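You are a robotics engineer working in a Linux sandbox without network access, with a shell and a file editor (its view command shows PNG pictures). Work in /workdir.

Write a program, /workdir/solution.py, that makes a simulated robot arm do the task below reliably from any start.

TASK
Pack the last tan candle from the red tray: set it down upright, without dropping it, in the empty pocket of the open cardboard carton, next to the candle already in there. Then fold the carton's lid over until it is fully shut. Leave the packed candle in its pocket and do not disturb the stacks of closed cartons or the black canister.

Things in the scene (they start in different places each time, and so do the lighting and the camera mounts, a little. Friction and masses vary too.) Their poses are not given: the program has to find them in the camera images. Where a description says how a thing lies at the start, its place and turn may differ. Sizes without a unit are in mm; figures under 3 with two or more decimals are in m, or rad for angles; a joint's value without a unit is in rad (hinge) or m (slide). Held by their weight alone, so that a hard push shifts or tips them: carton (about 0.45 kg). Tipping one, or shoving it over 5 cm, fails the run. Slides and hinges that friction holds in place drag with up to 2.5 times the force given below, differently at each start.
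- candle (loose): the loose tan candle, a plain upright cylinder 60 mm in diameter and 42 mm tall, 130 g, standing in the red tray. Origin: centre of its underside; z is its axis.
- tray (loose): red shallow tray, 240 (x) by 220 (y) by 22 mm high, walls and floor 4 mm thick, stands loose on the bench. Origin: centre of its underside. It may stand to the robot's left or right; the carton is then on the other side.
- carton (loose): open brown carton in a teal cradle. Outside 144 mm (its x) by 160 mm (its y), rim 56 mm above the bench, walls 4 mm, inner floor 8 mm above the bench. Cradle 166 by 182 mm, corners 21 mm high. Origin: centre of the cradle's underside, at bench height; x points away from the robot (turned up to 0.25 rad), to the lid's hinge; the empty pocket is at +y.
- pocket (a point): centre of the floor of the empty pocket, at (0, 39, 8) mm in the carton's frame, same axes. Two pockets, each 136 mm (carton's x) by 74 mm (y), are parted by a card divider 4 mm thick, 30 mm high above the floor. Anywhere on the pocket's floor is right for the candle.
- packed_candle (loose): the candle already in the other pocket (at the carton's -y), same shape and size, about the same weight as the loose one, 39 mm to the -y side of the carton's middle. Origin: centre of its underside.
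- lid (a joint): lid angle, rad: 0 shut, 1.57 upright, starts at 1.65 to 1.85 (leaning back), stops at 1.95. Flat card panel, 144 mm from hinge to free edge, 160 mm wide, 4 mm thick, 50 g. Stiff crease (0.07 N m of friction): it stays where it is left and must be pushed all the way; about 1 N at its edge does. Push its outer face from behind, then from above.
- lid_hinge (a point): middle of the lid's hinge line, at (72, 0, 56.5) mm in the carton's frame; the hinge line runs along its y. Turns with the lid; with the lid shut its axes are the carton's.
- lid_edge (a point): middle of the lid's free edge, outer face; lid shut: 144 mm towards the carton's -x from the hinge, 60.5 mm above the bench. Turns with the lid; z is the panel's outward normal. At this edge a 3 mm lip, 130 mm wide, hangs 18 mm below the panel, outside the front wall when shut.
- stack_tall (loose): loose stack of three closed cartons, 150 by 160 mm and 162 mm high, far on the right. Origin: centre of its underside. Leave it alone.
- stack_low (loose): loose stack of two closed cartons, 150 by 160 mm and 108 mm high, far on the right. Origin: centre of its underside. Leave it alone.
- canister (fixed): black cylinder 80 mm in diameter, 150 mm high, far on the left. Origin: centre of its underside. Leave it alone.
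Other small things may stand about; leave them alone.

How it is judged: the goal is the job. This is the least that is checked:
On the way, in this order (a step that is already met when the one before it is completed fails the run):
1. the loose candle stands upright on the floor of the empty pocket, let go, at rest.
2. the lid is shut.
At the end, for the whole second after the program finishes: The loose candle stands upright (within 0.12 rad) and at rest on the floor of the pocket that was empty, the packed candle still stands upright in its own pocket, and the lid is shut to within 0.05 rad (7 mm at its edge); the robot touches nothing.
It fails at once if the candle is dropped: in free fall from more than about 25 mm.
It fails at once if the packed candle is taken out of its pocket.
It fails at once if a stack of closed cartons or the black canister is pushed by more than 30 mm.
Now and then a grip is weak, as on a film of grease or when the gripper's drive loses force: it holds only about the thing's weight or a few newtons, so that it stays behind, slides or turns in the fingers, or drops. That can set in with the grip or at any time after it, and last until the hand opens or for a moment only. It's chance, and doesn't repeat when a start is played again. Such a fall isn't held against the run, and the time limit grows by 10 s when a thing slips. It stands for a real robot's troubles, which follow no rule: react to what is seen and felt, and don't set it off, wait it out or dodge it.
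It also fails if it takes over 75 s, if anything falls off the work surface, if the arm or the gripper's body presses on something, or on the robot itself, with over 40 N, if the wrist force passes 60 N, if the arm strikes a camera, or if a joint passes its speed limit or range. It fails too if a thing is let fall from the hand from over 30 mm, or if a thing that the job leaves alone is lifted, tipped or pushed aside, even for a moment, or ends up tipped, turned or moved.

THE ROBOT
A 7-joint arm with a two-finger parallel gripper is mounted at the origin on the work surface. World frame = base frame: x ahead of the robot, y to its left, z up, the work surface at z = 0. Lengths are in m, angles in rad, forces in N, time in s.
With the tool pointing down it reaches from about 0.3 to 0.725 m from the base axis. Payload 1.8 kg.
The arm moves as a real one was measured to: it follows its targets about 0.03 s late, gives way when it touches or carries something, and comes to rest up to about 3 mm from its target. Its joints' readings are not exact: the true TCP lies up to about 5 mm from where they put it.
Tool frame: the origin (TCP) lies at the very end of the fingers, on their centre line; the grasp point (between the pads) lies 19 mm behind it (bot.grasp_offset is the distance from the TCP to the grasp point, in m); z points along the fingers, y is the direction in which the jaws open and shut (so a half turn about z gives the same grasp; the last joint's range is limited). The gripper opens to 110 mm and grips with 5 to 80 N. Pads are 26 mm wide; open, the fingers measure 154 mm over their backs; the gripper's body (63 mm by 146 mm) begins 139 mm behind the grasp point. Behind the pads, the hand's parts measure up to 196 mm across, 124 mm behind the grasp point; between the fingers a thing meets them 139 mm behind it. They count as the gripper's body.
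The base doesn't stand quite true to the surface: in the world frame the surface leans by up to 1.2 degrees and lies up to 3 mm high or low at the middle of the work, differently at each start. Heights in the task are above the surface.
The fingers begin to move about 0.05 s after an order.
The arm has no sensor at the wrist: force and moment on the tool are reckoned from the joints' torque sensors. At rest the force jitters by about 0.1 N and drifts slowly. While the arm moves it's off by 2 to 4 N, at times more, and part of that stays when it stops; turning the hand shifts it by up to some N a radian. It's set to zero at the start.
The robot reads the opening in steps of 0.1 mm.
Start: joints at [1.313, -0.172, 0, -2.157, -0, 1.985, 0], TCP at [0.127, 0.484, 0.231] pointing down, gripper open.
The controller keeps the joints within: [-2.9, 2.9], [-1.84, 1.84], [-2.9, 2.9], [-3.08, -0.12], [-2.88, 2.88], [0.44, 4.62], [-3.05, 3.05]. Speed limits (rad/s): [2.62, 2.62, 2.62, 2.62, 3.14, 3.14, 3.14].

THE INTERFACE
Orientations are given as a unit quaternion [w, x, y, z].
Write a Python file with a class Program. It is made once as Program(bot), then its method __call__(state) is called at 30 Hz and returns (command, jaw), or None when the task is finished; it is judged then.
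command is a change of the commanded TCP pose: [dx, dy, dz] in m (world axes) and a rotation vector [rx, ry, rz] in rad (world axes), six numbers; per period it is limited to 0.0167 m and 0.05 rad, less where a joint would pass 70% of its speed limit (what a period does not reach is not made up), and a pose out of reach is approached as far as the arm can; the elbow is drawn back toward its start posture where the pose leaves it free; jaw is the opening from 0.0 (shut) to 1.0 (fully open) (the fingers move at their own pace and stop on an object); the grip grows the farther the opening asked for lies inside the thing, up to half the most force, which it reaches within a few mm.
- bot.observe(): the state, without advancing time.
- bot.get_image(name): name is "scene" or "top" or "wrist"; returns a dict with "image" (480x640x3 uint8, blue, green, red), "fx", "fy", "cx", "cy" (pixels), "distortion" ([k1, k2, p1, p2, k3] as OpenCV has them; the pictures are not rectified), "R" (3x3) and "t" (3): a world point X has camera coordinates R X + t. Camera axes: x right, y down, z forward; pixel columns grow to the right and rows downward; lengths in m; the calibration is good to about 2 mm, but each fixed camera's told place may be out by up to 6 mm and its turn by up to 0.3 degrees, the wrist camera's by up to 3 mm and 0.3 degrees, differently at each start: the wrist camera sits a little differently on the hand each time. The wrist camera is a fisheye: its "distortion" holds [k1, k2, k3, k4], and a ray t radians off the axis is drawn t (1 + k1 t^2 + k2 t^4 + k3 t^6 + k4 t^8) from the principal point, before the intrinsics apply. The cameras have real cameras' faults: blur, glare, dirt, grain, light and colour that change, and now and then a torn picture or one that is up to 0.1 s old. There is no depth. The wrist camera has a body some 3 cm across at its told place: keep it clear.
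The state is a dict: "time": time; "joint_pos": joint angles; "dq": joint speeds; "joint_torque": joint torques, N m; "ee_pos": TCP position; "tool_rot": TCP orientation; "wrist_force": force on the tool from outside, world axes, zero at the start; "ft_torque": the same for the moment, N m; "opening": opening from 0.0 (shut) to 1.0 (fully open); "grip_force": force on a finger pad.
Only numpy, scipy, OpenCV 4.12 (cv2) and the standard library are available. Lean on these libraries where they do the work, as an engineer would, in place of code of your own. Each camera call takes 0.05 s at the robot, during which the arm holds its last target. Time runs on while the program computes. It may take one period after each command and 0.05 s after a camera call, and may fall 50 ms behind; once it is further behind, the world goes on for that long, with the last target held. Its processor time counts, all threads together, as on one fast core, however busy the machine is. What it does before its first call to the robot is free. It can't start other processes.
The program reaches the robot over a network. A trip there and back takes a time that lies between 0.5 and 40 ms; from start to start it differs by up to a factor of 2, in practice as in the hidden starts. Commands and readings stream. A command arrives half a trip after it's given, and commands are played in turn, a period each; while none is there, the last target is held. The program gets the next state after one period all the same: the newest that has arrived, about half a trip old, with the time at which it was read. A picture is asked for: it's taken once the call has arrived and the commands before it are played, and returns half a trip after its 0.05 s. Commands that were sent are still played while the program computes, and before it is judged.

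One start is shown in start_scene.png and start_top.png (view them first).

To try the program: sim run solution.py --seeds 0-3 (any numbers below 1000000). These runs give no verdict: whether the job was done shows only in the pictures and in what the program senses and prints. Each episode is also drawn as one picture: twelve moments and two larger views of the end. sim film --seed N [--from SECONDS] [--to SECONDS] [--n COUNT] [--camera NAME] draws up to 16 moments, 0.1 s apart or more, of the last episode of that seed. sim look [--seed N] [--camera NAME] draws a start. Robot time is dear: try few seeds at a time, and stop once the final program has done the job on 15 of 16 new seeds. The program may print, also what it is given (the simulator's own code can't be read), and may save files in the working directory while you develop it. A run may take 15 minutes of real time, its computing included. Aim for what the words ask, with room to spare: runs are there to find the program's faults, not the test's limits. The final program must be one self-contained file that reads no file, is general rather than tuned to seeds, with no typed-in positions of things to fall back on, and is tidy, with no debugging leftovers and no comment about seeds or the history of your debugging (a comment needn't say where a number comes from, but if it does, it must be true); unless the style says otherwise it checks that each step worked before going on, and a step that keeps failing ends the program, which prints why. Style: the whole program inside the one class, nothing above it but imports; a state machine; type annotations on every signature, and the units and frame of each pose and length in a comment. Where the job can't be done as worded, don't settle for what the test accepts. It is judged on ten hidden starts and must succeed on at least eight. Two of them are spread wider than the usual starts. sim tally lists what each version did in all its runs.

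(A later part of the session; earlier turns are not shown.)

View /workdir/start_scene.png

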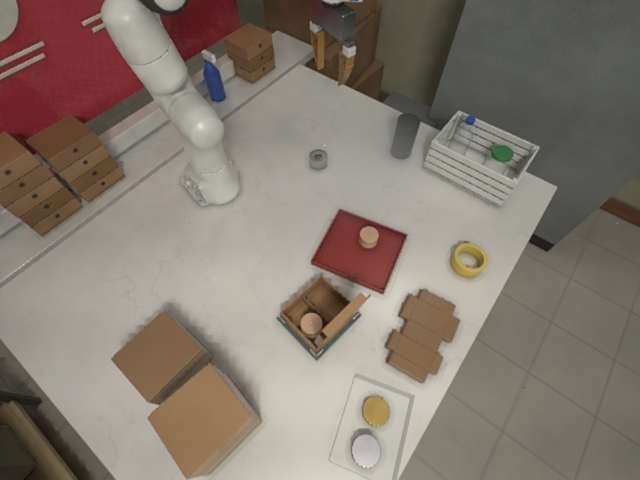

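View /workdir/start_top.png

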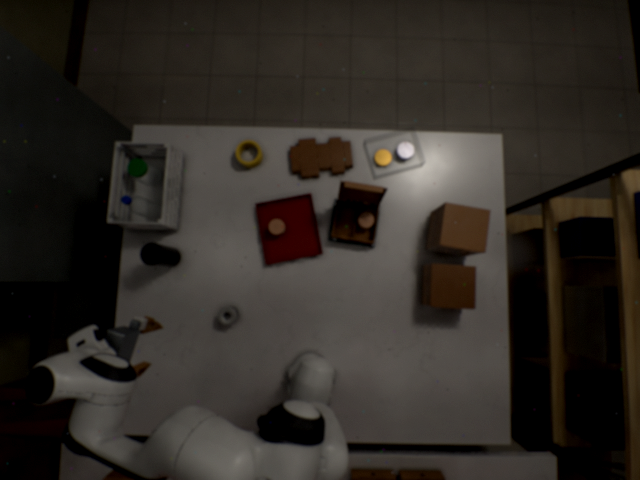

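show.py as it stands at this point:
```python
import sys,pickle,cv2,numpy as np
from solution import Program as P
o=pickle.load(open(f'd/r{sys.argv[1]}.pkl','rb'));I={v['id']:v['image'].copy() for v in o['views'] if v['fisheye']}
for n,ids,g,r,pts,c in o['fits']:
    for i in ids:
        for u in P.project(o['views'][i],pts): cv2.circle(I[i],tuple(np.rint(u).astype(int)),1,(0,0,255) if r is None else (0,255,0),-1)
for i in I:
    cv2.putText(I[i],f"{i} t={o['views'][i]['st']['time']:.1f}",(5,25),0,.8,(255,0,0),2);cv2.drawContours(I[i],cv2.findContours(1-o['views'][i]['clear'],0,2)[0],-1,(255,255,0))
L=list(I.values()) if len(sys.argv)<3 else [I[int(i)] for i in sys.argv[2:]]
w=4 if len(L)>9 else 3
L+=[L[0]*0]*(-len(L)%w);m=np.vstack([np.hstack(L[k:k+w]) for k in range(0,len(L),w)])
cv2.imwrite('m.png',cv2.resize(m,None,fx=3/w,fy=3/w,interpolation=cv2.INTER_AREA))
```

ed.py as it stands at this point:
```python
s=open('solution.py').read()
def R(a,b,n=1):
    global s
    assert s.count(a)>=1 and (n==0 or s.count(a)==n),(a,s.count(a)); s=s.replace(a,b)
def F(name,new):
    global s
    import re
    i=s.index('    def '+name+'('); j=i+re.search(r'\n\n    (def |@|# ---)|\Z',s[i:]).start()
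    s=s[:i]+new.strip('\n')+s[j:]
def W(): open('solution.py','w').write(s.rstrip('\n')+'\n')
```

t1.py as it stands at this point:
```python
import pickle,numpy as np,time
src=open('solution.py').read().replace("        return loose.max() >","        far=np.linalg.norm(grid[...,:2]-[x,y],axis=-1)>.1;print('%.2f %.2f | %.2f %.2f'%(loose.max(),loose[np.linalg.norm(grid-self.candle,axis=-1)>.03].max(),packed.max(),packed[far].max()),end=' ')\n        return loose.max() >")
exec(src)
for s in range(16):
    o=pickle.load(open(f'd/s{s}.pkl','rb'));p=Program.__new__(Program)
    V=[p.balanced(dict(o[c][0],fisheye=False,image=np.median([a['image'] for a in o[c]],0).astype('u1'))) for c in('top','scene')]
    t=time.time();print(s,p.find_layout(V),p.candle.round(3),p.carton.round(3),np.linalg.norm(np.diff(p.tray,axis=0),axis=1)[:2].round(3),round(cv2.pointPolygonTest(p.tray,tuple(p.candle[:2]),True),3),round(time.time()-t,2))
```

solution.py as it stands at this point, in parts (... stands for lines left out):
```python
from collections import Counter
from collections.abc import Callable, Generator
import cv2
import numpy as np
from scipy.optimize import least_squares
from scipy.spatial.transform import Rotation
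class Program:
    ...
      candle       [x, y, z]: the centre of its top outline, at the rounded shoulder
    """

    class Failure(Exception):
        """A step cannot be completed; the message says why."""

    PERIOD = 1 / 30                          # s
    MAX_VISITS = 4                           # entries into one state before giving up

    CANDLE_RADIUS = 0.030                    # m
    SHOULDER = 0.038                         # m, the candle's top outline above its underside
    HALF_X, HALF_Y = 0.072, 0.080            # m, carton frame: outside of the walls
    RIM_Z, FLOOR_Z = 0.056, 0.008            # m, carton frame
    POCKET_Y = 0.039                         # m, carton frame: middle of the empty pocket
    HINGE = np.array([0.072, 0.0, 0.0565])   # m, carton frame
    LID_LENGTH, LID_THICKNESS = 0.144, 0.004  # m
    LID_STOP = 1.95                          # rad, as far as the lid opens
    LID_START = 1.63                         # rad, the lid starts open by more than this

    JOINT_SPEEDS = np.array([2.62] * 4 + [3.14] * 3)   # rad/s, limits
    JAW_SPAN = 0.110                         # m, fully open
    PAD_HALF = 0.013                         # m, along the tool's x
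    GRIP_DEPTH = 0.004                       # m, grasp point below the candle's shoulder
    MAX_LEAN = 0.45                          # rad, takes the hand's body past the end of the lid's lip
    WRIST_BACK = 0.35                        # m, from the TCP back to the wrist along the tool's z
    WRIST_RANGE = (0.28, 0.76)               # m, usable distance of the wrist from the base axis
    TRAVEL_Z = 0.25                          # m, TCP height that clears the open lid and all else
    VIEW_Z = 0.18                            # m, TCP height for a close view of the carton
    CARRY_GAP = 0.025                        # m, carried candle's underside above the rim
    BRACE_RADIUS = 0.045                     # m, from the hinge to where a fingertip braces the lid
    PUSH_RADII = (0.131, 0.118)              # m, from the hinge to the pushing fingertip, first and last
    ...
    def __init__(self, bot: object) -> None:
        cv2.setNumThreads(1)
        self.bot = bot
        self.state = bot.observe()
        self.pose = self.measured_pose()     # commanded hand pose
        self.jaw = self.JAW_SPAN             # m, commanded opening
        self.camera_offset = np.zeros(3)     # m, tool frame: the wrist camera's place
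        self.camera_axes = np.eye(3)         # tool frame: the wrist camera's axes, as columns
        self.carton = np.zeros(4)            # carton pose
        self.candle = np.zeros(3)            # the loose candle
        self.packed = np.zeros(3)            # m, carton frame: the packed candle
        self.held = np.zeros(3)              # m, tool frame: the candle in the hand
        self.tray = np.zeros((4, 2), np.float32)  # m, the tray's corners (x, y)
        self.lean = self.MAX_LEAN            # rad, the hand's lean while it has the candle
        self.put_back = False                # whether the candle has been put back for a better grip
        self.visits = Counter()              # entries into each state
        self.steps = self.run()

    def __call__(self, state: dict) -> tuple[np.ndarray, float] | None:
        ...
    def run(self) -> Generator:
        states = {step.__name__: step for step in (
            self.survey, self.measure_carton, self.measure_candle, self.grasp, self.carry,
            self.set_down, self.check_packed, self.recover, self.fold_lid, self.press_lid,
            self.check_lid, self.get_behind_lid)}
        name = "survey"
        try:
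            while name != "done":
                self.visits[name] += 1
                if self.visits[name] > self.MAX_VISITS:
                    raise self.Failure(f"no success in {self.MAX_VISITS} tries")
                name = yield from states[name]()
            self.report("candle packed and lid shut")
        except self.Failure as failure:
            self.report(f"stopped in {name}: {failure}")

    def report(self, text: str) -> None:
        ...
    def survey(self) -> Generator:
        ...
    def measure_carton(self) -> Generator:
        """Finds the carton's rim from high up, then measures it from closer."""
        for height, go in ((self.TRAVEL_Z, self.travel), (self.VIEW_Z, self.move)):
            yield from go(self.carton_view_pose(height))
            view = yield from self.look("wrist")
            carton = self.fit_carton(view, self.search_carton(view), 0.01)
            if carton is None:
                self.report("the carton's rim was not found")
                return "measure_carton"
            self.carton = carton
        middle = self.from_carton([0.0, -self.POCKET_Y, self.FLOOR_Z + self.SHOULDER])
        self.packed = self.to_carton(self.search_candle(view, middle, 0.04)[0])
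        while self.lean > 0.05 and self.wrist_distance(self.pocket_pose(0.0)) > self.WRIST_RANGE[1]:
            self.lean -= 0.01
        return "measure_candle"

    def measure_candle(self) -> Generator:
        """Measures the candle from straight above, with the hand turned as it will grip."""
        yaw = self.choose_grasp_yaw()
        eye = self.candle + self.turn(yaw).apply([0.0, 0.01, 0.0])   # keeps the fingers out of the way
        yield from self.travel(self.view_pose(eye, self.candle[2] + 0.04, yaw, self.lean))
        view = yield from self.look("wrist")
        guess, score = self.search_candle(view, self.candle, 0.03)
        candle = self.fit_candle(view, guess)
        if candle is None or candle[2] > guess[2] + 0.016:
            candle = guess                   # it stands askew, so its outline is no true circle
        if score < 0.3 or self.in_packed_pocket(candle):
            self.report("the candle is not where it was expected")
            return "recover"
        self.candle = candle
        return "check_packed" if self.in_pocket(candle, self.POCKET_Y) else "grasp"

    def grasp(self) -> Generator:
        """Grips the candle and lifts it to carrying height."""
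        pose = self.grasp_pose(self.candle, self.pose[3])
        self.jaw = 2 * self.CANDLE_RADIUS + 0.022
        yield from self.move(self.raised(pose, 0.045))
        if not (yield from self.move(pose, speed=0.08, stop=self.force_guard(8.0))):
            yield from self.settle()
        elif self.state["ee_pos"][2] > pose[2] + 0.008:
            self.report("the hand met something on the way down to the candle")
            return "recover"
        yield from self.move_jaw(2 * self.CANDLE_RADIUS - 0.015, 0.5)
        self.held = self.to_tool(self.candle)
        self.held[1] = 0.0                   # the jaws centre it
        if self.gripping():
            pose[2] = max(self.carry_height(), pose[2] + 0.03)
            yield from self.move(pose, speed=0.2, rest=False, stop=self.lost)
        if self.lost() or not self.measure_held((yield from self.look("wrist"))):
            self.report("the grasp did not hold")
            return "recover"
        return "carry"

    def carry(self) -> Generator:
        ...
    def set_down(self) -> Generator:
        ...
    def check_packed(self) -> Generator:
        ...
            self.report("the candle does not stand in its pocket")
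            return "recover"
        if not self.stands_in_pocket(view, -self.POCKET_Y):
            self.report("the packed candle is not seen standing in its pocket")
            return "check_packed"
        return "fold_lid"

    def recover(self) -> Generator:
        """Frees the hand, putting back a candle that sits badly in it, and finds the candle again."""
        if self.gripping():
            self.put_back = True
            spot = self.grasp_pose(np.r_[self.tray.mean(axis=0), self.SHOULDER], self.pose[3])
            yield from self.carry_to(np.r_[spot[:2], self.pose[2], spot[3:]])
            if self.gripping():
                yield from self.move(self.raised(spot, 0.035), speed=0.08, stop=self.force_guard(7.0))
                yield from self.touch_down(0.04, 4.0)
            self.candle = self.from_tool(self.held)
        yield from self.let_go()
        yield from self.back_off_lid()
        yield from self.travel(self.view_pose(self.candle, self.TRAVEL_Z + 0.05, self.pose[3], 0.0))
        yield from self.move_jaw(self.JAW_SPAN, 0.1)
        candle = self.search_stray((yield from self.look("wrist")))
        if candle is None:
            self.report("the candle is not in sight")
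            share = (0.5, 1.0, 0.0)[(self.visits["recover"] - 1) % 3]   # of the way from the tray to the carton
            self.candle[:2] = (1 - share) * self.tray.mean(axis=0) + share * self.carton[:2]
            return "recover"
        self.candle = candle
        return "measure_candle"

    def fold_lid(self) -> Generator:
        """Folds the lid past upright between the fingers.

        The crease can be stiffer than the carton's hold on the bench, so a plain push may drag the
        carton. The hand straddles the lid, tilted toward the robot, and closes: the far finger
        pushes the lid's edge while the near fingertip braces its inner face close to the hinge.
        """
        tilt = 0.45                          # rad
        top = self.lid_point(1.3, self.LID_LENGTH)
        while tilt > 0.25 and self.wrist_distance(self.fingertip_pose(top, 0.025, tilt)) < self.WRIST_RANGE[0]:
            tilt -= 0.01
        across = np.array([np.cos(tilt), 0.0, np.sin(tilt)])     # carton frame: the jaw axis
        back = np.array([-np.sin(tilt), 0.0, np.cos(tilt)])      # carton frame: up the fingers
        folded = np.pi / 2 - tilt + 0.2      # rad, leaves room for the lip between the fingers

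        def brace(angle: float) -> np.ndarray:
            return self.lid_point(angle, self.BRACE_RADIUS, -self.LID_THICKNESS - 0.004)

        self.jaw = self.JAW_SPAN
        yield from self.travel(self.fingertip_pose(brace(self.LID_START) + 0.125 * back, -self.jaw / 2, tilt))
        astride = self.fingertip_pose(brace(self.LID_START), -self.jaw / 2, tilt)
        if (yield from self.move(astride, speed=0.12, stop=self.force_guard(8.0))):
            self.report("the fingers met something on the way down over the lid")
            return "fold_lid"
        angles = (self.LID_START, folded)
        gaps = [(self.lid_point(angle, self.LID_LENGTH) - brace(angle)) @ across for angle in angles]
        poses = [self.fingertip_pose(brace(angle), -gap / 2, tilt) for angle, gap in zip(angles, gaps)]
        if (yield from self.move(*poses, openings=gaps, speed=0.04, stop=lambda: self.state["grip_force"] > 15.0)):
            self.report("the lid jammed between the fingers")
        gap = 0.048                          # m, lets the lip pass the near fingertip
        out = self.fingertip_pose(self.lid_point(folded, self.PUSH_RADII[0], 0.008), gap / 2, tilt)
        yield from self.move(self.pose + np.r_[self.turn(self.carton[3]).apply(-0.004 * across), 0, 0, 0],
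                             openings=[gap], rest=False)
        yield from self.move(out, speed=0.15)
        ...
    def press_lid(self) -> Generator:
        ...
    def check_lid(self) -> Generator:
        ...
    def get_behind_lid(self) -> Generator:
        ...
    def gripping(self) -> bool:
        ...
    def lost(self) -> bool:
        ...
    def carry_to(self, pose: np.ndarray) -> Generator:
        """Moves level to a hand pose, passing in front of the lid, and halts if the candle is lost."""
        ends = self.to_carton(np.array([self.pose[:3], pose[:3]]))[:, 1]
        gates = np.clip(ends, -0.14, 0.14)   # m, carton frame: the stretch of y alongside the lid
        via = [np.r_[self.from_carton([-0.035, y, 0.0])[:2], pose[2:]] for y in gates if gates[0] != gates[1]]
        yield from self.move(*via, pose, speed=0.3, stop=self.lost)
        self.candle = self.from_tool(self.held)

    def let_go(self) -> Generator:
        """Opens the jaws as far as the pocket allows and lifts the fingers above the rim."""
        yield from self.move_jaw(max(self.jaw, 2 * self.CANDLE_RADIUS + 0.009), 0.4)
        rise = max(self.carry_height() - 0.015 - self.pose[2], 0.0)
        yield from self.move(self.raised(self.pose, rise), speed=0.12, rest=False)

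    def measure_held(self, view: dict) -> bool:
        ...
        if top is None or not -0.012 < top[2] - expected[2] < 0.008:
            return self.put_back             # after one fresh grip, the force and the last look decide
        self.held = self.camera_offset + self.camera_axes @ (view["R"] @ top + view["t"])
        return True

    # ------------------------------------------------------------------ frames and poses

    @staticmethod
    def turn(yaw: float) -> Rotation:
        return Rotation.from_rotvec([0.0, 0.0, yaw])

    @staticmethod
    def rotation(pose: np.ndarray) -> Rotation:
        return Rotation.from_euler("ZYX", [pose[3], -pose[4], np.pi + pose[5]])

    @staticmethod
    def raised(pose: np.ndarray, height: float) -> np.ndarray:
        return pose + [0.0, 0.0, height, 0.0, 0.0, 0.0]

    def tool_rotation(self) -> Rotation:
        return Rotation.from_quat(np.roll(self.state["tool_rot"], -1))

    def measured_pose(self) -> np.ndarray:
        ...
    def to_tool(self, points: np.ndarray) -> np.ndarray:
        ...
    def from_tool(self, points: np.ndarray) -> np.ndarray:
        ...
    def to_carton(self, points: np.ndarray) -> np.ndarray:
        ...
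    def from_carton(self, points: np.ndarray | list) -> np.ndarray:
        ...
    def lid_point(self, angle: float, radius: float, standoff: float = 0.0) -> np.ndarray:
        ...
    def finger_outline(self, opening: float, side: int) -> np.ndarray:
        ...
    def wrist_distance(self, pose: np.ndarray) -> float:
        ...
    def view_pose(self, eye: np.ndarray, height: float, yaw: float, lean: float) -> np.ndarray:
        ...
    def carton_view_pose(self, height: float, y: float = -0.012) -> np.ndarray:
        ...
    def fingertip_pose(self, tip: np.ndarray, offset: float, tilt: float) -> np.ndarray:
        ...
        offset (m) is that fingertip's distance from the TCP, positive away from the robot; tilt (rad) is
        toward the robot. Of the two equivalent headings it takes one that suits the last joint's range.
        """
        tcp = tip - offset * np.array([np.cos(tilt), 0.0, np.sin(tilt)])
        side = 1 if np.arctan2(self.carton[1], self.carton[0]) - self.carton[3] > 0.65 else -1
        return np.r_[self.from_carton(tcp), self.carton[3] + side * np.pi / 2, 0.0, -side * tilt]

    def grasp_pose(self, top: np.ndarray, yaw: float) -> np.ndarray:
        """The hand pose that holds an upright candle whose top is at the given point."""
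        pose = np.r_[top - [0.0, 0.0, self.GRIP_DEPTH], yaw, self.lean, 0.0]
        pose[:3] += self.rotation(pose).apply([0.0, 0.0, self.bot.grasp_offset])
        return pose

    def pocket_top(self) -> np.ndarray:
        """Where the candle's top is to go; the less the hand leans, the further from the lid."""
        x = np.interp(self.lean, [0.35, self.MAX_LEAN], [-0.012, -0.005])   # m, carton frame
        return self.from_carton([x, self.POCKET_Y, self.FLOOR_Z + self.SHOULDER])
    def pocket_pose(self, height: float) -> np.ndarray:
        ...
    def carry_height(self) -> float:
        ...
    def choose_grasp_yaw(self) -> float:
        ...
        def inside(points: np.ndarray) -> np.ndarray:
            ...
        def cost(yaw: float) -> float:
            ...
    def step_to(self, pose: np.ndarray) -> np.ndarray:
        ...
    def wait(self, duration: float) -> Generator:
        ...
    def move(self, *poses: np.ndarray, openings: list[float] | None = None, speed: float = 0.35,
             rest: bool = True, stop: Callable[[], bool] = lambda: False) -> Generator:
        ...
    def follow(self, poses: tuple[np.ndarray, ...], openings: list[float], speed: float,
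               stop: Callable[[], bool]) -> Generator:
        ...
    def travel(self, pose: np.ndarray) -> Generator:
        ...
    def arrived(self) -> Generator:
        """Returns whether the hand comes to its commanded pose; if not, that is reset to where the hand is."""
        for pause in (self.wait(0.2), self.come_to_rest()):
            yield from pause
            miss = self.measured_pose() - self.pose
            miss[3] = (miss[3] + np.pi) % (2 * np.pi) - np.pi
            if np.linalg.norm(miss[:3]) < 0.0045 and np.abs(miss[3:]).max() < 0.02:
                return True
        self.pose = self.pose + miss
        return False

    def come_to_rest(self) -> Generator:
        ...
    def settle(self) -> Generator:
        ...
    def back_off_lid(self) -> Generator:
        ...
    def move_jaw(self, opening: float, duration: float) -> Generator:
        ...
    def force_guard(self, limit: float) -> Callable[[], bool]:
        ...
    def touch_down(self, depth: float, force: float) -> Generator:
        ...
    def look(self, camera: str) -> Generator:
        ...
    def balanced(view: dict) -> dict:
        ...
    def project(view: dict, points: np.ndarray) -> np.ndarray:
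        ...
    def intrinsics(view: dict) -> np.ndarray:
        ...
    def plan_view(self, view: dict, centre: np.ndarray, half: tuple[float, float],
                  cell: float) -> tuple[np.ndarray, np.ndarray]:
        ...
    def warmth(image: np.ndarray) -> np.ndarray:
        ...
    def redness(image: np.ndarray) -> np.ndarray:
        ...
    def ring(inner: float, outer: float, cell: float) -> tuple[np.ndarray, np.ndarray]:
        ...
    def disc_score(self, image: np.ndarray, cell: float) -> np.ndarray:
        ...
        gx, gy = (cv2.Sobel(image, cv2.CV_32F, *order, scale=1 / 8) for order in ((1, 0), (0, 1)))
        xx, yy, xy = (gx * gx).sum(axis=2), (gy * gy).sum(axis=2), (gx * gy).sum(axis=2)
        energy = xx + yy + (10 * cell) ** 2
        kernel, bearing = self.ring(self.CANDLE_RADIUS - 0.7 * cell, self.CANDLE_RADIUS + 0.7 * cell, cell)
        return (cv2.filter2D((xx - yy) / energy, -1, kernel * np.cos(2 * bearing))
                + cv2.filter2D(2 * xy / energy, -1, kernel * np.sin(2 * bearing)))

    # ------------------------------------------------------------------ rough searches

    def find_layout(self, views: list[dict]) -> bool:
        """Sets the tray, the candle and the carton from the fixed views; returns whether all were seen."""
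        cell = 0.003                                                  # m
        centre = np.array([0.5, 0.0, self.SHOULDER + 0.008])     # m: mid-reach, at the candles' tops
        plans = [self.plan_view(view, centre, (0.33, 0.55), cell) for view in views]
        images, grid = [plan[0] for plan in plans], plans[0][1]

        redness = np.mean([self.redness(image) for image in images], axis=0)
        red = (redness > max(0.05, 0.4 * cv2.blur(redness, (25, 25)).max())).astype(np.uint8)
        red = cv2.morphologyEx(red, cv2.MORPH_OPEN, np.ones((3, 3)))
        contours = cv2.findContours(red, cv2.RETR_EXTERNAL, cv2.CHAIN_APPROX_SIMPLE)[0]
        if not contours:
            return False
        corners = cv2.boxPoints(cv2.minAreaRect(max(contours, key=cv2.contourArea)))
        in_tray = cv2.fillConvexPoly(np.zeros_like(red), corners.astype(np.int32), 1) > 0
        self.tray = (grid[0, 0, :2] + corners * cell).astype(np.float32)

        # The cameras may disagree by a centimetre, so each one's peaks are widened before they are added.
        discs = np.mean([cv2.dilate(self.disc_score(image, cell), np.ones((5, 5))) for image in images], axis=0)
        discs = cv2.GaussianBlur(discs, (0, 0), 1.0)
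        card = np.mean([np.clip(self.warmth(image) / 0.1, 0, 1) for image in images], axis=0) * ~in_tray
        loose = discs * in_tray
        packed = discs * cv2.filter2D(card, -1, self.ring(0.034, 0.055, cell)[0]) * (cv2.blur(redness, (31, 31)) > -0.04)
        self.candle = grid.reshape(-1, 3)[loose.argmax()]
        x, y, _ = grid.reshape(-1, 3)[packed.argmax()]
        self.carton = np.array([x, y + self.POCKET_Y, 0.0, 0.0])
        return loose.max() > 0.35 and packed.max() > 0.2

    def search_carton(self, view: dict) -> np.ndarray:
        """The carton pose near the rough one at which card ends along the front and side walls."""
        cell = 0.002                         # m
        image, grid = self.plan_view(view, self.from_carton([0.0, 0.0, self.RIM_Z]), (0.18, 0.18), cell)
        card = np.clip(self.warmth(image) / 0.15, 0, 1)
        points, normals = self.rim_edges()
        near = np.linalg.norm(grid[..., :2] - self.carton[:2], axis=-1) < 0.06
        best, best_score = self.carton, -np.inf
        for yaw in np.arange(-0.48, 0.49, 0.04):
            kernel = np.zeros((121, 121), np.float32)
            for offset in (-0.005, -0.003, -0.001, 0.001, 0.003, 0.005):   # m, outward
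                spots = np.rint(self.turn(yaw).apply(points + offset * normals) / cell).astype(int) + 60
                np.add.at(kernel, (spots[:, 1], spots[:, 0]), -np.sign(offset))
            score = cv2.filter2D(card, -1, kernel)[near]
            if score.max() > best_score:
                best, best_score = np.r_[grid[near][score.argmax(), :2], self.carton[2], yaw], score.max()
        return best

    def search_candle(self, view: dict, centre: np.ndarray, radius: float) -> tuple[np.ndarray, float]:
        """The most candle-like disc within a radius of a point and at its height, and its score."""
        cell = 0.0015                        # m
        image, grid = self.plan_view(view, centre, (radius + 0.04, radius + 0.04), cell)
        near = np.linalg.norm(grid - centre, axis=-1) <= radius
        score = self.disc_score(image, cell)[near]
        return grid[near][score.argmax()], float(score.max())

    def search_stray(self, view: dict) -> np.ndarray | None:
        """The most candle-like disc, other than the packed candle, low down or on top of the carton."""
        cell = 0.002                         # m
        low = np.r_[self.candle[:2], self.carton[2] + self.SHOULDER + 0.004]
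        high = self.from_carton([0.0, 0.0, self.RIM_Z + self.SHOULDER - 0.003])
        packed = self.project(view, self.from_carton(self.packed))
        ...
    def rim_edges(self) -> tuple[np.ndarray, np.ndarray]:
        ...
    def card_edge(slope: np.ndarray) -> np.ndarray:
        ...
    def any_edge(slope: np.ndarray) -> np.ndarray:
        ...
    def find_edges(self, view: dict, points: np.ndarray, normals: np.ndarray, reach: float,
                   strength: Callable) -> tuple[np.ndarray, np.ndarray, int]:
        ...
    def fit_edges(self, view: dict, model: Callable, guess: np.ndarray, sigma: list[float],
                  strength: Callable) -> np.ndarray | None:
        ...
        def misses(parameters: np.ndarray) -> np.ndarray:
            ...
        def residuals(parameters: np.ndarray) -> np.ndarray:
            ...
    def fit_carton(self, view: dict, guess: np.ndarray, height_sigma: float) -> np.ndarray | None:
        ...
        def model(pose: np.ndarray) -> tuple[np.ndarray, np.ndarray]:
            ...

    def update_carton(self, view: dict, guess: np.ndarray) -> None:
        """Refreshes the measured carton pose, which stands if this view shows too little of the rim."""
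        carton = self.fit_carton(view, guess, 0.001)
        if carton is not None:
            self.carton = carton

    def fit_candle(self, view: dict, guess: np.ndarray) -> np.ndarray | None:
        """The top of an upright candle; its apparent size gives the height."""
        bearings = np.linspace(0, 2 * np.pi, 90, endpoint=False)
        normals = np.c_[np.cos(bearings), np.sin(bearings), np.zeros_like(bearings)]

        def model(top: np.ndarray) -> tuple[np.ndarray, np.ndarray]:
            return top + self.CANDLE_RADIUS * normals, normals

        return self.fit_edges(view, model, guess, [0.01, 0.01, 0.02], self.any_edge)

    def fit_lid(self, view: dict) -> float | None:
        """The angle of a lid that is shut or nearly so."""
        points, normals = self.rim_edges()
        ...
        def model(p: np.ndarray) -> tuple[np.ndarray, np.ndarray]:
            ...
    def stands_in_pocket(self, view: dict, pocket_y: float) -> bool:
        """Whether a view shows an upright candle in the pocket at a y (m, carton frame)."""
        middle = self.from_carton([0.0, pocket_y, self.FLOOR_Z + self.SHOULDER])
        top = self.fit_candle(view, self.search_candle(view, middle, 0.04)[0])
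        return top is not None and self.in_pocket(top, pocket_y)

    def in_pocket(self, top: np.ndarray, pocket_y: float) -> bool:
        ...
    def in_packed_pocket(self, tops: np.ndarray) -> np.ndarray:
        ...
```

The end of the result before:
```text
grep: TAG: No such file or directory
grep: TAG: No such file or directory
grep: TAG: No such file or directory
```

```bash
cd /workdir; sed -n '/^seed 10:/,$p' all.log | grep -v -e ' held ' -e TAG -e qmin | cut -c1-150; ls d
```

```text
seed 10: ran (48.68 s, 0.2 s of it while the program computed)
  peaks (forces smoothed over 0.04 s; joint_speed as a share of its limit): {'wrist_N': 13.04, 'joint_speed': 0.41}
  printed:
    [  4.4 s] fit_carton [2] [ 0.496  -0.2384 -0.0002 -0.1733] d=[-0.016  -0.4191 -0.1855] 
    [  5.8 s] fit_carton [3] [ 0.4956 -0.2383 -0.002  -0.1726] d=[-0.3462  0.1231 -1.8574] 
    [  8.9 s] fit_candle [4] [0.4768 0.2852 0.0433] d=[ 0.7847 -1.2659 -2.7143] [-108.4611  512.5187   45.3285]
    [ 13.0 s] fit_candle [5] [0.4781 0.2843 0.116 ] d=[-1.0646 -0.6551 -0.2834] [-106.9665  511.8205  118.0042]
    LOOSEN
    [ 13.9 s] the candle slipped out on the way
    [ 19.5 s] fit_candle [7] None d=None 
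    [ 23.5 s] fit_candle [8] None d=None 
    [ 23.5 s] the grasp did not hold
    [ 27.8 s] touch True after 31.5 tcp in carton [-121.283   423.925    21.6899]
    [ 34.3 s] fit_candle [10] None d=None 
    [ 36.5 s] the grasp did not hold
    [ 42.6 s] fit_candle [12] None d=None 
    [ 43.7 s] the hand met something on the way down to the candle
    [ 47.4 s] stopped in measure_candle: no success in 4 tries
seed 10 drawn, picture: /workdir/pics/film_32_10.png
1 run
seed 12: ran (46.48 s, 0.14 s of it while the program computed)
  peaks (forces smoothed over 0.04 s; joint_speed as a share of its limit): {'wrist_N': 5.81, 'joint_speed': 0.33}
  printed:
    [  4.1 s] fit_carton [2] [ 0.3834  0.2153  0.0018 -0.163 ] d=[ 1.4361 -1.7097  1.8331] 
    [  5.5 s] fit_carton [3] [ 0.3823  0.2154 -0.0017 -0.1622] d=[ 0.834   0.0857 -3.5358] 
    [  9.0 s] fit_candle [4] [ 0.5332 -0.2488  0.048 ] d=[0.2477 1.6742 1.9781] [ 223.9391 -433.7382   49.6808]
    [ 13.1 s] fit_candle [5] [ 0.5335 -0.2488  0.1161] d=[ 0.152   1.6821 -0.4449] [ 224.1807 -433.6818  117.7704]
    LOOSEN
    [ 15.0 s] the candle slipped out on the way
    [ 21.1 s] fit_candle [7] [0.4041 0.1734 0.1052] d=[-0.17   -0.9831 15.9502] [ 28.3215 -37.9081 106.9502]
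    [ 23.8 s] the grasp did not hold
    [ 29.8 s] fit_candle [9] None d=None 
    [ 32.5 s] the grasp did not hold
    [ 38.6 s] fit_candle [11] None d=None 
    [ 41.1 s] the grasp did not hold
    [ 45.2 s] stopped in measure_candle: no success in 4 tries
seed 12 drawn, picture: /workdir/pics/film_33_12.png
1 run
seed 11: ran (42.83 s, 0.47 s of it while the program computed)
  peaks (forces smoothed over 0.04 s; joint_speed as a share of its limit): {'wrist_N': 6.13, 'joint_speed': 0.42}
  printed:
    [  4.5 s] fit_carton [2] [ 0.5556 -0.2693  0.0009 -0.2356] d=[ 0.6352 -1.3128  0.9361] 
    [  6.0 s] fit_carton [3] [ 0.5566 -0.2677 -0.0016 -0.2339] d=[-1.002  -0.3769 -2.5143] 
    [  9.3 s] fit_candle [4] [0.327  0.2994 0.0339] d=[ -0.4517   0.8617 -12.1473] [-354.7629  498.3972   35.4309]
    [ 13.4 s] fit_candle [5] [0.3254 0.2987 0.1183] d=[0.4721 1.3461 1.4858] [-356.1799  497.3768  119.8655]
    LOOSEN
    [ 16.0 s] the candle slipped out on the way
    [ 22.2 s] fit_candle [7] None d=None 
    [ 24.3 s] fit_carton [8] [ 0.5567 -0.2672 -0.0019 -0.2361] d=[ 0.0239  0.4401 -0.3231] 
    [ 24.3 s] fit_candle [8] None d=None 
    [ 24.3 s] the candle does not stand in its pocket
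    [ 29.5 s] fit_candle [10] None d=None 
    [ 31.5 s] fit_carton [11] [ 0.5567 -0.2672 -0.002  -0.2357] d=[-0.0046  0.0927 -0.1484] 
    [ 31.5 s] fit_candle [11] None d=None 
    [ 31.5 s] the candle does not stand in its pocket
    [ 36.7 s] fit_candle [13] None d=None 
    [ 38.7 s] fit_carton [14] [ 0.5567 -0.2671 -0.0019 -0.236 ] d=[0.0384 0.0272 0.1339] 
    [ 38.7 s] fit_candle [14] None d=None 
    [ 38.7 s] the candle does not stand in its pocket
    [ 41.5 s] stopped in measure_candle: no success in 4 tries
seed 11 drawn, picture: /workdir/pics/film_34_11.png
1 run
drop10.pkl
drop11.pkl
drop12.pkl
drop5.pkl
probe.pkl
r0.pkl
r1.pkl
r10.pkl
r11.pkl
r12.pkl
r2.pkl
r3.pkl
r4.pkl
r5.pkl
r6.pkl
r7.pkl
r8.pkl
r9.pkl
s0.pkl
s1.pkl
s10.pkl
s11.pkl
s12.pkl
s13.pkl
s14.pkl
s15.pkl
s2.pkl
s3.pkl
s4.pkl
s5.pkl
s6.pkl
s7.pkl
s8.pkl
s9.pkl
```

```bash
cd /workdir; python3 show.py 10 7 8 10; cp m.png a.png; python3 show.py 12 6 7 9; cp m.png b.png; python3 show.py 11 6 7 8; python3 -c "
import cv2,numpy as np;cv2.imwrite('m.png',np.vstack([cv2.convertScaleAbs(i:=cv2.imread(f),alpha=120/i.mean()) for f in('a.png','b.png','m.png')]))"
```

View /workdir/m.png

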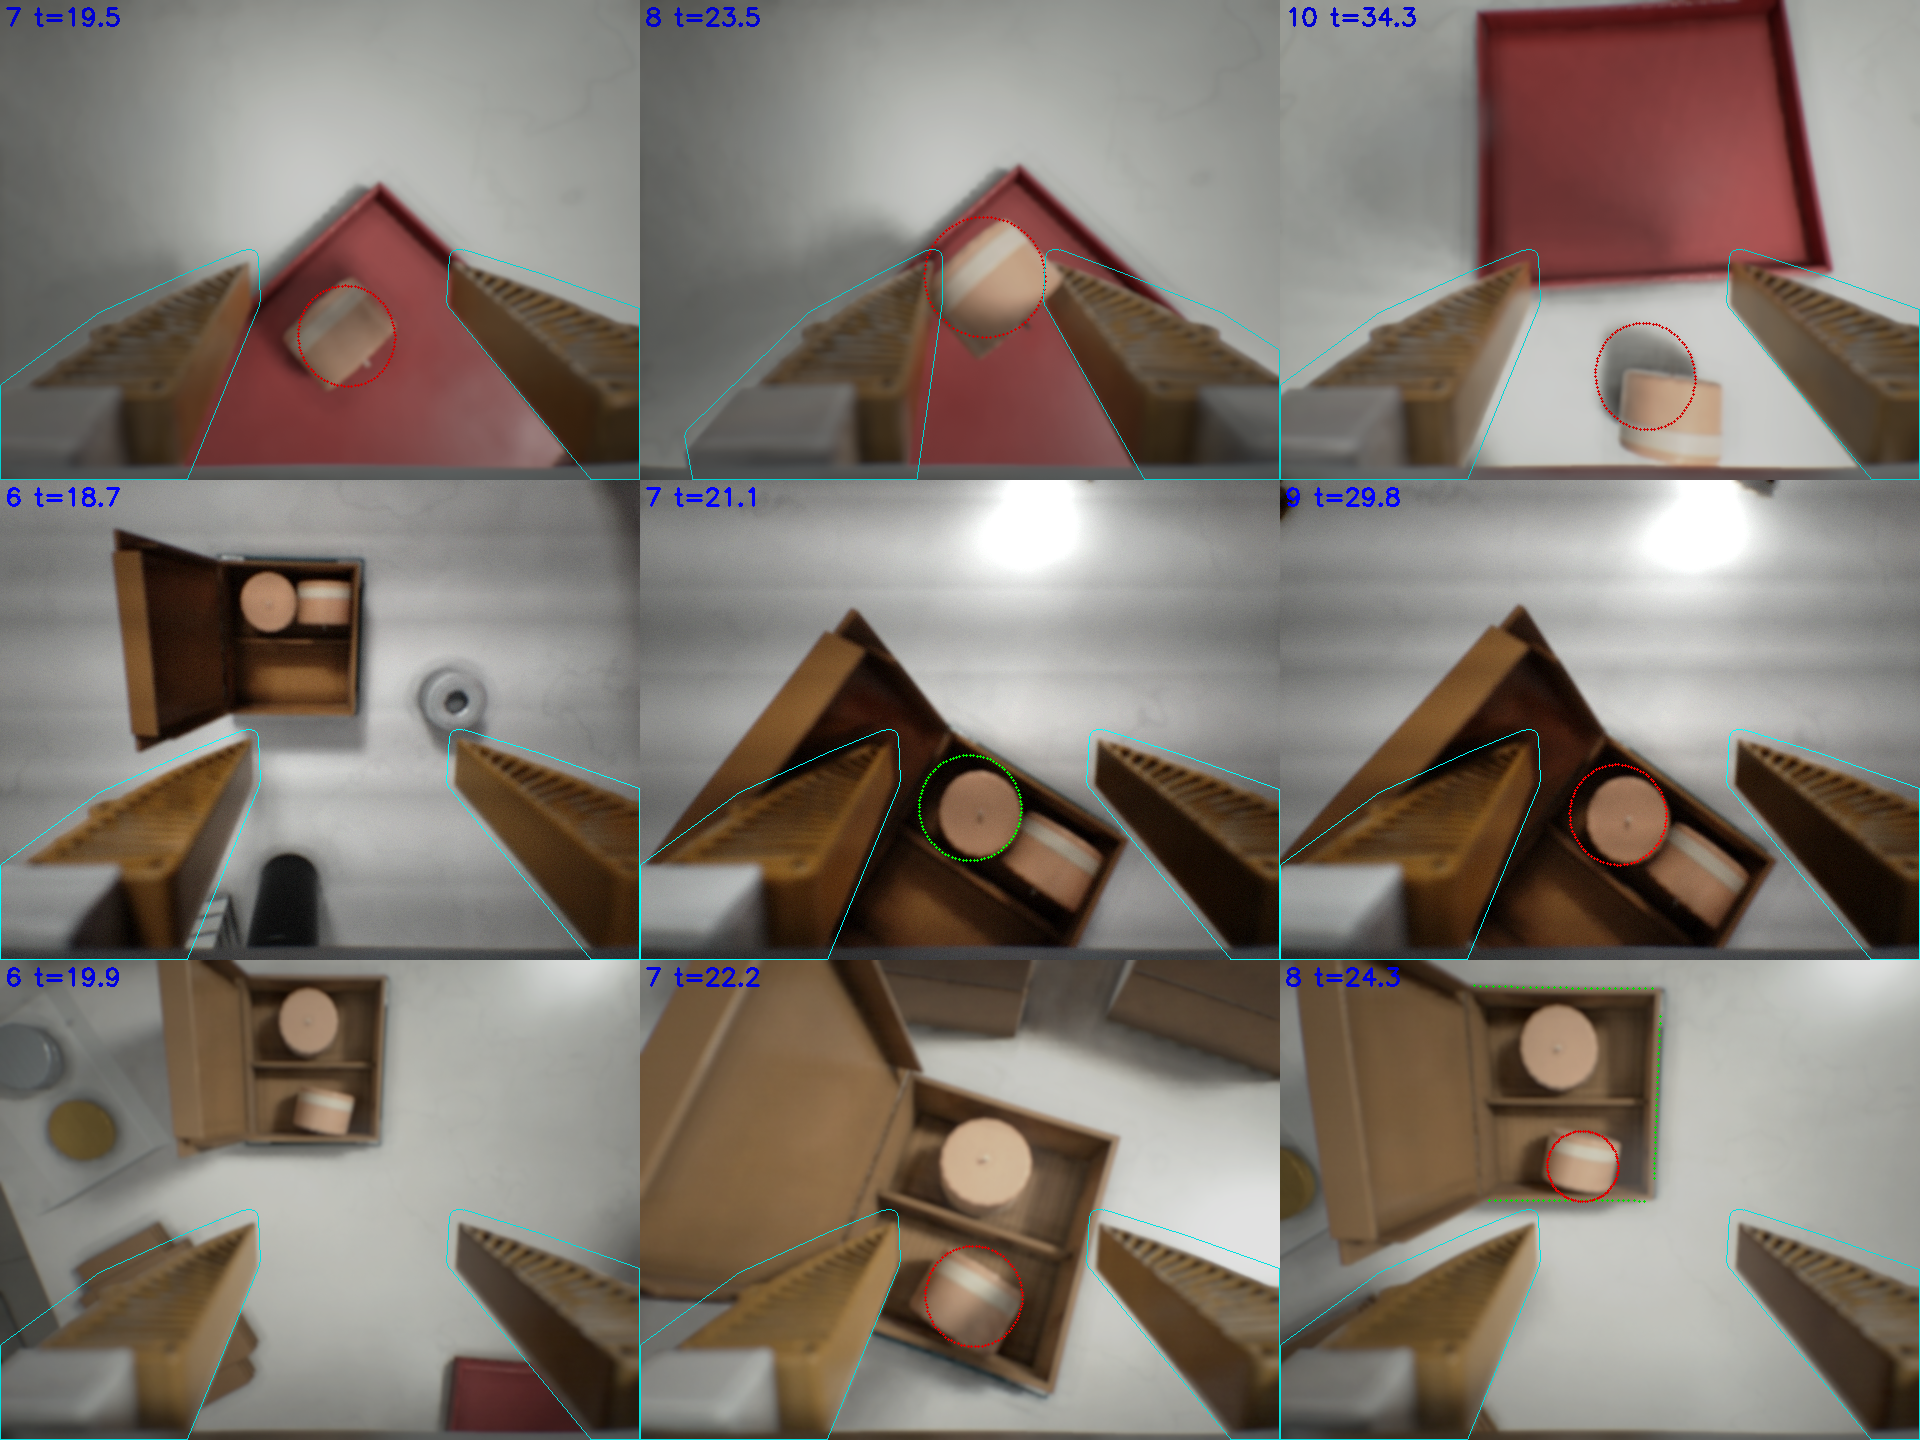

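```bash
cd /workdir; python3 - <<'E'
from ed import *
import ed
R("GRIP_DEPTH = 0.004                       # m, grasp point below the candle's shoulder","GRIP = np.array([0.004, 0.0, -0.021])    # m, the TCP from the candle's top: along the hand's heading, left, up")
F("grasp_pose",'''
    def grasp_pose(self, top: np.ndarray, yaw: float) -> np.ndarray:
        """The hand pose that holds an upright candle whose top is at the given point."""
        return np.r_[top + self.turn(yaw).apply(self.GRIP), yaw, self.lean, 0.0]
''')
R("    CANDLE_RADIUS = 0.030                    # m\n","    CANDLE_RADIUS, CANDLE_HEIGHT = 0.030, 0.042   # m\n")
i=ed.s.index("    @staticmethod\n    def ring(");j=ed.s.index("    # ------------------------------------------------------------------ rough")
ed.s=ed.s[:i]+'''    @staticmethod
    def kernel(points: np.ndarray, weights: np.ndarray | float, cell: float) -> np.ndarray:
        """A filter for plan views that takes the weighted mean over points (m, from its centre)."""
        spots = np.rint(points[:, :2] / cell).astype(int)
        half = np.abs(spots).max()
        kernel = np.zeros((2 * half + 1, 2 * half + 1), np.float32)
        np.add.at(kernel, (spots[:, 1] + half, spots[:, 0] + half), weights / len(points))
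        return kernel

    @staticmethod
    def edge_field(image: np.ndarray, cell: float) -> tuple[np.ndarray, np.ndarray]:
        """Cosine and sine of twice the colour slope's direction, fading to zero where there is no edge."""
        gx, gy = (cv2.Sobel(image, cv2.CV_32F, *order, scale=1 / (8 * cell)) for order in ((1, 0), (0, 1)))
        xx, yy, xy = (gx * gx).sum(axis=2), (gy * gy).sum(axis=2), (gx * gy).sum(axis=2)
        energy = xx + yy + 12.0 ** 2         # slopes below 12 bench whites per m count for little
        return (xx - yy) / energy, 2 * xy / energy

    def outline_score(self, field: tuple[np.ndarray, np.ndarray], points: np.ndarray, normals: np.ndarray,
                      cell: float) -> np.ndarray:
        """For each cell of an edge field, how fully (up to 1) an outline about it lies on edges."""
        twice = 2 * np.arctan2(normals[:, 1], normals[:, 0])
        return (cv2.filter2D(field[0], -1, self.kernel(points, np.cos(twice), cell))
                + cv2.filter2D(field[1], -1, self.kernel(points, np.sin(twice), cell)))

    def disc_score(self, image: np.ndarray, cell: float) -> np.ndarray:
        return self.outline_score(self.edge_field(image, cell), self.CANDLE_RADIUS * self.CIRCLE, self.CIRCLE, cell)

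'''+ed.s[j:]
R("    HALF_X, HALF_Y =","""    CIRCLE = Rotation.from_euler("z", np.arange(0, 360, 4)[:, None], degrees=True).apply([1.0, 0.0, 0.0])
    HALF_X, HALF_Y =""")
R("""        packed = discs * cv2.filter2D(card, -1, self.ring(0.034, 0.055, cell)[0]) * (cv2.blur(redness, (31, 31)) > -0.04)
""","""        not_yellow = cv2.blur(redness, (31, 31)) > -0.04
        packed = discs * not_yellow * cv2.filter2D(card, -1, self.kernel(0.042 * self.CIRCLE, 1.0, cell))
""")
F("fit_candle",'''
    def fit_candle(self, view: dict, guess: np.ndarray) -> np.ndarray | None:
        """The top of an upright candle; its apparent size gives the height."""
        def model(top: np.ndarray) -> tuple[np.ndarray, np.ndarray]:
            return top + self.CANDLE_RADIUS * self.CIRCLE, self.CIRCLE

        return self.fit_edges(view, model, guess, [0.01, 0.01, 0.02], self.any_edge)
''')
R('''            kernel = np.zeros((121, 121), np.float32)
            for offset in (-0.005, -0.003, -0.001, 0.001, 0.003, 0.005):   # m, outward
                spots = np.rint(self.turn(yaw).apply(points + offset * normals) / cell).astype(int) + 60
                np.add.at(kernel, (spots[:, 1], spots[:, 0]), -np.sign(offset))
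            score = cv2.filter2D(card, -1, kernel)[near]
''','''            score = cv2.filter2D(card, -1, self.kernel(self.turn(yaw).apply(band), weights, cell))[near]
''')
R('''        near = np.linalg.norm(grid[..., :2] - self.carton[:2]''','''        offsets = np.linspace(-0.005, 0.005, 6)   # m, outward
        band = np.concatenate([points + offset * normals for offset in offsets])
        weights = np.repeat(-np.sign(offsets), len(points))
        near = np.linalg.norm(grid[..., :2] - self.carton[:2]''')
F("search_stray",'''
    def search_stray(self, view: dict) -> tuple[np.ndarray, float]:
        """The most candle-like disc, other than the packed candle, low down or on top of the carton, and its score."""
        cell = 0.002                         # m
        low = np.r_[self.candle[:2], self.carton[2] + self.SHOULDER + 0.004]
        high = self.from_carton([0.0, 0.0, self.RIM_Z + self.SHOULDER - 0.003])
        packed, packed_score = self.search_pocket(view, -self.POCKET_Y)
        found = []
        for centre, half in ((low, 0.24), (high, 0.11)):   # m
            image, grid = self.plan_view(view, centre, (half, half), cell)
            score = self.disc_score(image, cell) * self.tan_cells(view, image, grid) * ~self.in_packed_pocket(grid)
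            if packed_score > 0.55:
                score *= np.linalg.norm(self.project(view, grid) - self.project(view, packed), axis=-1) > 30   # pixels
            found.append((grid.reshape(-1, 3)[score.argmax()], float(score.max())))
        return max(found, key=lambda match: match[1])

    def search_lying(self, view: dict, half: float) -> tuple[np.ndarray, float, float]:
        """The best match for a candle on its side near the last known place: its middle, its top's heading, a score.

        The pale band round the candle is nearer to its underside than to its top.
        """
        cell = 0.002                         # m
        centre = np.r_[self.candle[:2], self.carton[2] + self.CANDLE_RADIUS + 0.004]
        image, grid = self.plan_view(view, centre, (half, half), cell)
        field, tan, warmth = self.edge_field(image, cell), self.tan_cells(view, image, grid), self.warmth(image)
        along = np.linspace(-0.85, 0.85, 18)
        square = np.array([row for s in along for e in (-1, 1) for row in ([e, s, 0, e, 0, 0], [s, e, 0, 0, e, 0])])
        outline = square[:, :3] * [self.CANDLE_HEIGHT / 2, self.CANDLE_RADIUS, 0.0]   # m, x toward the candle's top
        stripes = np.array([[x, 0.02 * s, 0.0] for x in (-0.009, 0.009) for s in along])
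        found = []
        for heading in np.linspace(-np.pi, np.pi, 40, endpoint=False):
            turn = self.turn(heading)
            band = cv2.filter2D(warmth, -1, self.kernel(turn.apply(stripes), np.sign(stripes[:, 0]), cell))
            score = self.outline_score(field, turn.apply(outline), turn.apply(square[:, 3:]), cell)
            score *= tan * np.clip(band / 0.02, 0, 1)
            found.append((grid.reshape(-1, 3)[score.argmax()], float(heading), float(score.max())))
        return max(found, key=lambda match: match[2])

    def tan_cells(self, view: dict, image: np.ndarray, grid: np.ndarray) -> np.ndarray:
        """The cells of a plan view that are warm in colour, neither red nor yellow, and not a finger."""
        colour = cv2.blur(image, (15, 15))
        in_sight = cv2.remap(view["clear"], self.project(view, grid).astype(np.float32), None, cv2.INTER_NEAREST)
        return (in_sight > 0) & (self.warmth(colour) > 0.05) & (np.abs(self.redness(colour) - 0.04) < 0.08)

    def search_pocket(self, view: dict, pocket_y: float) -> tuple[np.ndarray, float]:
        """The most candle-like disc in the pocket at a y (m, carton frame), and its score."""
        return self.search_candle(view, self.from_carton([0.0, pocket_y, self.FLOOR_Z + self.SHOULDER]), 0.04)
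''')
R('''        middle = self.from_carton([0.0, pocket_y, self.FLOOR_Z + self.SHOULDER])
        top = self.fit_candle(view, self.search_candle(view, middle, 0.04)[0])
''','''        top = self.fit_candle(view, self.search_pocket(view, pocket_y)[0])
''')
R('''        middle = self.from_carton([0.0, -self.POCKET_Y, self.FLOOR_Z + self.SHOULDER])
        self.packed = self.to_carton(self.search_candle(view, middle, 0.04)[0])
''','')
R("        self.packed = np.zeros(3)            # m, carton frame: the packed candle\n","")
R("if score < 0.3 or self.in_packed","if score < self.MIN_SCORE or self.in_packed")
R("    MAX_VISITS =","    MIN_SCORE = 0.4                          # share of the candle's outline that must be seen\n    MAX_VISITS =")
R("self.recover, self.fold_lid, self.press_lid,\n            self.check_lid","self.recover, self.stand_up, self.fold_lid,\n            self.press_lid, self.check_lid")
F("recover",'''
    def recover(self) -> Generator:
        """Frees the hand, putting back a candle that sits badly in it, and finds the candle again."""
        if self.gripping():
            self.put_back = True
            yield from self.carry_to(np.r_[self.tray.mean(axis=0), self.pose[2:]])
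            if self.gripping():
                yield from self.leave_in_tray()
                return "measure_candle"
        yield from self.let_go()
        yield from self.back_off_lid()
        yield from self.travel(self.view_pose(self.candle, self.TRAVEL_Z + 0.05, self.pose[3], 0.0))
        yield from self.move_jaw(self.JAW_SPAN, 0.1)
        view = yield from self.look("wrist")
        top, standing = self.search_stray(view)
        middle, self.lying_heading, lying = self.search_lying(view, 0.22)
        if max(standing, lying) < self.MIN_SCORE:
            self.report("the candle is not in sight")
            share = (0.5, 1.0, 0.0)[(self.visits["recover"] - 1) % 3]   # of the way from the tray to the carton
            self.candle[:2] = (1 - share) * self.tray.mean(axis=0) + share * self.carton[:2]
            return "recover"
        self.candle = top if standing >= lying else middle
        return "measure_candle" if standing >= lying else "stand_up"

    def stand_up(self) -> Generator:
        """Grips a candle that lies on its side, swings it nearly upright, and leaves it in the tray."""
        if self.in_packed_pocket(self.candle):
            raise self.Failure("the candle fell in beside the packed one, where the fingers have no room")
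        easiest = np.arctan2(self.candle[1], self.candle[0]) - 1.0
        yaw = easiest + self.wrap(self.lying_heading - easiest, np.pi)
        lean = -0.6 * np.sign(np.cos(yaw - self.lying_heading))   # rad, toward the candle's top
        yield from self.travel(self.view_pose(self.candle, self.TRAVEL_Z - 0.03, yaw, 0.0))
        self.candle, heading, score = self.search_lying((yield from self.look("wrist")), 0.09)
        if score < self.MIN_SCORE or np.cos(heading - self.lying_heading) < 0.8:
            self.report("the fallen candle is not where it was expected")
            return "recover"
        pose = np.r_[self.candle + [0.0, 0.0, 0.004], yaw + self.wrap(heading - yaw, np.pi), lean, 0.0]
        pose[:3] += self.rotation(pose).apply([0.0, 0.0, self.bot.grasp_offset])
        self.jaw = 2 * self.CANDLE_RADIUS + 0.016
        yield from self.move(np.r_[pose[:2], self.pose[2], pose[3:]], self.raised(pose, 0.06))
        yield from self.move(pose, speed=0.06, stop=self.force_guard(8.0))
        yield from self.move_jaw(2 * self.CANDLE_RADIUS - 0.015, 0.4)
        self.held = np.array([0.0, 0.0, -self.bot.grasp_offset])
        yield from self.move(np.r_[pose[:2], self.carry_height(), pose[3:]], speed=0.2, rest=False)
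        yield from self.carry_to(np.r_[self.tray.mean(axis=0), self.pose[2:]])
        yield from self.move(np.r_[self.pose[:2], self.pose[2] - 0.03, pose[3], -lean, 0.0], stop=self.lost)
        if self.lost():
            self.report("the grasp on the fallen candle did not hold")
            return "recover"
        yield from self.leave_in_tray()
        return "measure_candle"
''')
R('''    def let_go(''','''    def leave_in_tray(self) -> Generator:
        """Lowers the candle until it meets the tray's floor, and lets go."""
        near = np.r_[self.pose[:2], self.carton[2] + 0.048, self.pose[3:]]
        if not (yield from self.move(near, speed=0.08, stop=self.force_guard(7.0))):
            yield from self.touch_down(0.05, 4.0)
        self.candle = np.r_[self.from_tool(self.held)[:2], self.carton[2] + self.SHOULDER + 0.004]
        yield from self.let_go()

    def let_go(''')
R('''        yaw = self.choose_grasp_yaw()
''','''        yaw = self.choose_grasp_yaw()
        self.jaw = self.JAW_SPAN
''')
R('''        yield from self.travel(self.view_pose(eye, self.candle[2] + 0.04, yaw, self.lean))
''','''        pose = self.view_pose(eye, self.candle[2] + 0.04, yaw, self.lean)
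        close = np.linalg.norm(pose[:3] - self.pose[:3]) < 0.06
        yield from self.move(pose) if close else self.travel(pose)
''')
R('''    @staticmethod
    def turn(''','''    @staticmethod
    def wrap(angle: float, period: float) -> float:
        return (angle + period / 2) % period - period / 2

    @staticmethod
    def turn(''')
R("(miss[3] + np.pi) % (2 * np.pi) - np.pi","self.wrap(miss[3], 2 * np.pi)")
R("        self.held = np.zeros(3) ","        self.lying_heading = 0.0             # rad, toward the top of a candle that has fallen over\n        self.held = np.zeros(3) ")
W()
E
python3 t1.py | cut -c1-36 | paste - - - -; cat > t2.py <<'E'
import pickle,numpy as np,time
from solution import Program as P
np.set_printoptions(precision=3,suppress=True)
for s,ids in((5,[6]),(10,[6,9,11]),(11,[6,9]),(12,[6,8])):
    o=pickle.load(open(f'd/drop{s}.pkl','rb'));p=P.__new__(P);p.carton=o['fits'][1][3][:4]
    for i in ids:
        v=p.balanced(o['views'][i]);p.candle=-v['R'].T@v['t'];t=time.time();a=p.search_stray(v);b=p.search_lying(v,.22)
        print(s,i,p.to_carton(a[0]),round(a[1],2),'|',p.to_carton(b[0]),round(b[1],2),round(b[2],2),round(time.time()-t,2))
E
python3 t2.py
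```

```text
0.92 0.36 | 0.79 0.28 0 True [0.494 	0.91 0.26 | 0.90 0.22 1 True [ 0.575	0.96 0.38 | 0.95 0.24 2 True [0.431 	0.94 0.38 | 0.95 0.40 3 True [ 0.434
0.93 0.36 | 0.96 0.27 4 True [0.614 	0.96 0.33 | 0.83 0.26 5 True [ 0.47 	0.91 0.30 | 0.95 0.23 6 True [0.677 	0.95 0.32 | 0.89 0.29 7 True [ 0.455
0.93 0.27 | 0.97 0.27 8 True [0.467 	0.95 0.34 | 0.93 0.32 9 True [ 0.422	0.93 0.30 | 0.92 0.24 10 True [0.476	0.93 0.31 | 0.94 0.30 11 True [0.323
0.95 0.30 | 0.88 0.23 12 True [ 0.53	0.96 0.30 | 0.91 0.25 13 True [ 0.55	0.96 0.31 | 0.96 0.26 14 True [ 0.45	0.94 0.29 | 0.73 0.31 15 True [0.452
5 6 [-0.026 -0.172  0.042] 0.86 | [0.04  0.064 0.034] 1.41 0.61 0.26
10 6 [-0.103  0.391  0.042] 0.7 | [-0.106  0.395  0.034] 2.2 0.85 0.25
10 9 [-0.202  0.573  0.042] 0.62 | [-0.21   0.582  0.034] -1.1 0.52 0.24
10 11 [-0.232  0.605  0.042] 0.6 | [-0.254  0.615  0.034] -0.63 0.74 0.26
11 6 [-0.014  0.043  0.042] 0.69 | [-0.012  0.05   0.034] 1.1 0.82 0.24
11 9 [-0.014  0.044  0.042] 0.7 | [-0.012  0.05   0.034] 1.1 0.82 0.25
12 6 [-0.043 -0.046  0.091] 0.61 | [-0.04  -0.039  0.034] 1.41 0.82 0.25
12 8 [-0.037 -0.045  0.091] 0.62 | [-0.044 -0.039  0.034] 1.41 0.85 0.24
```

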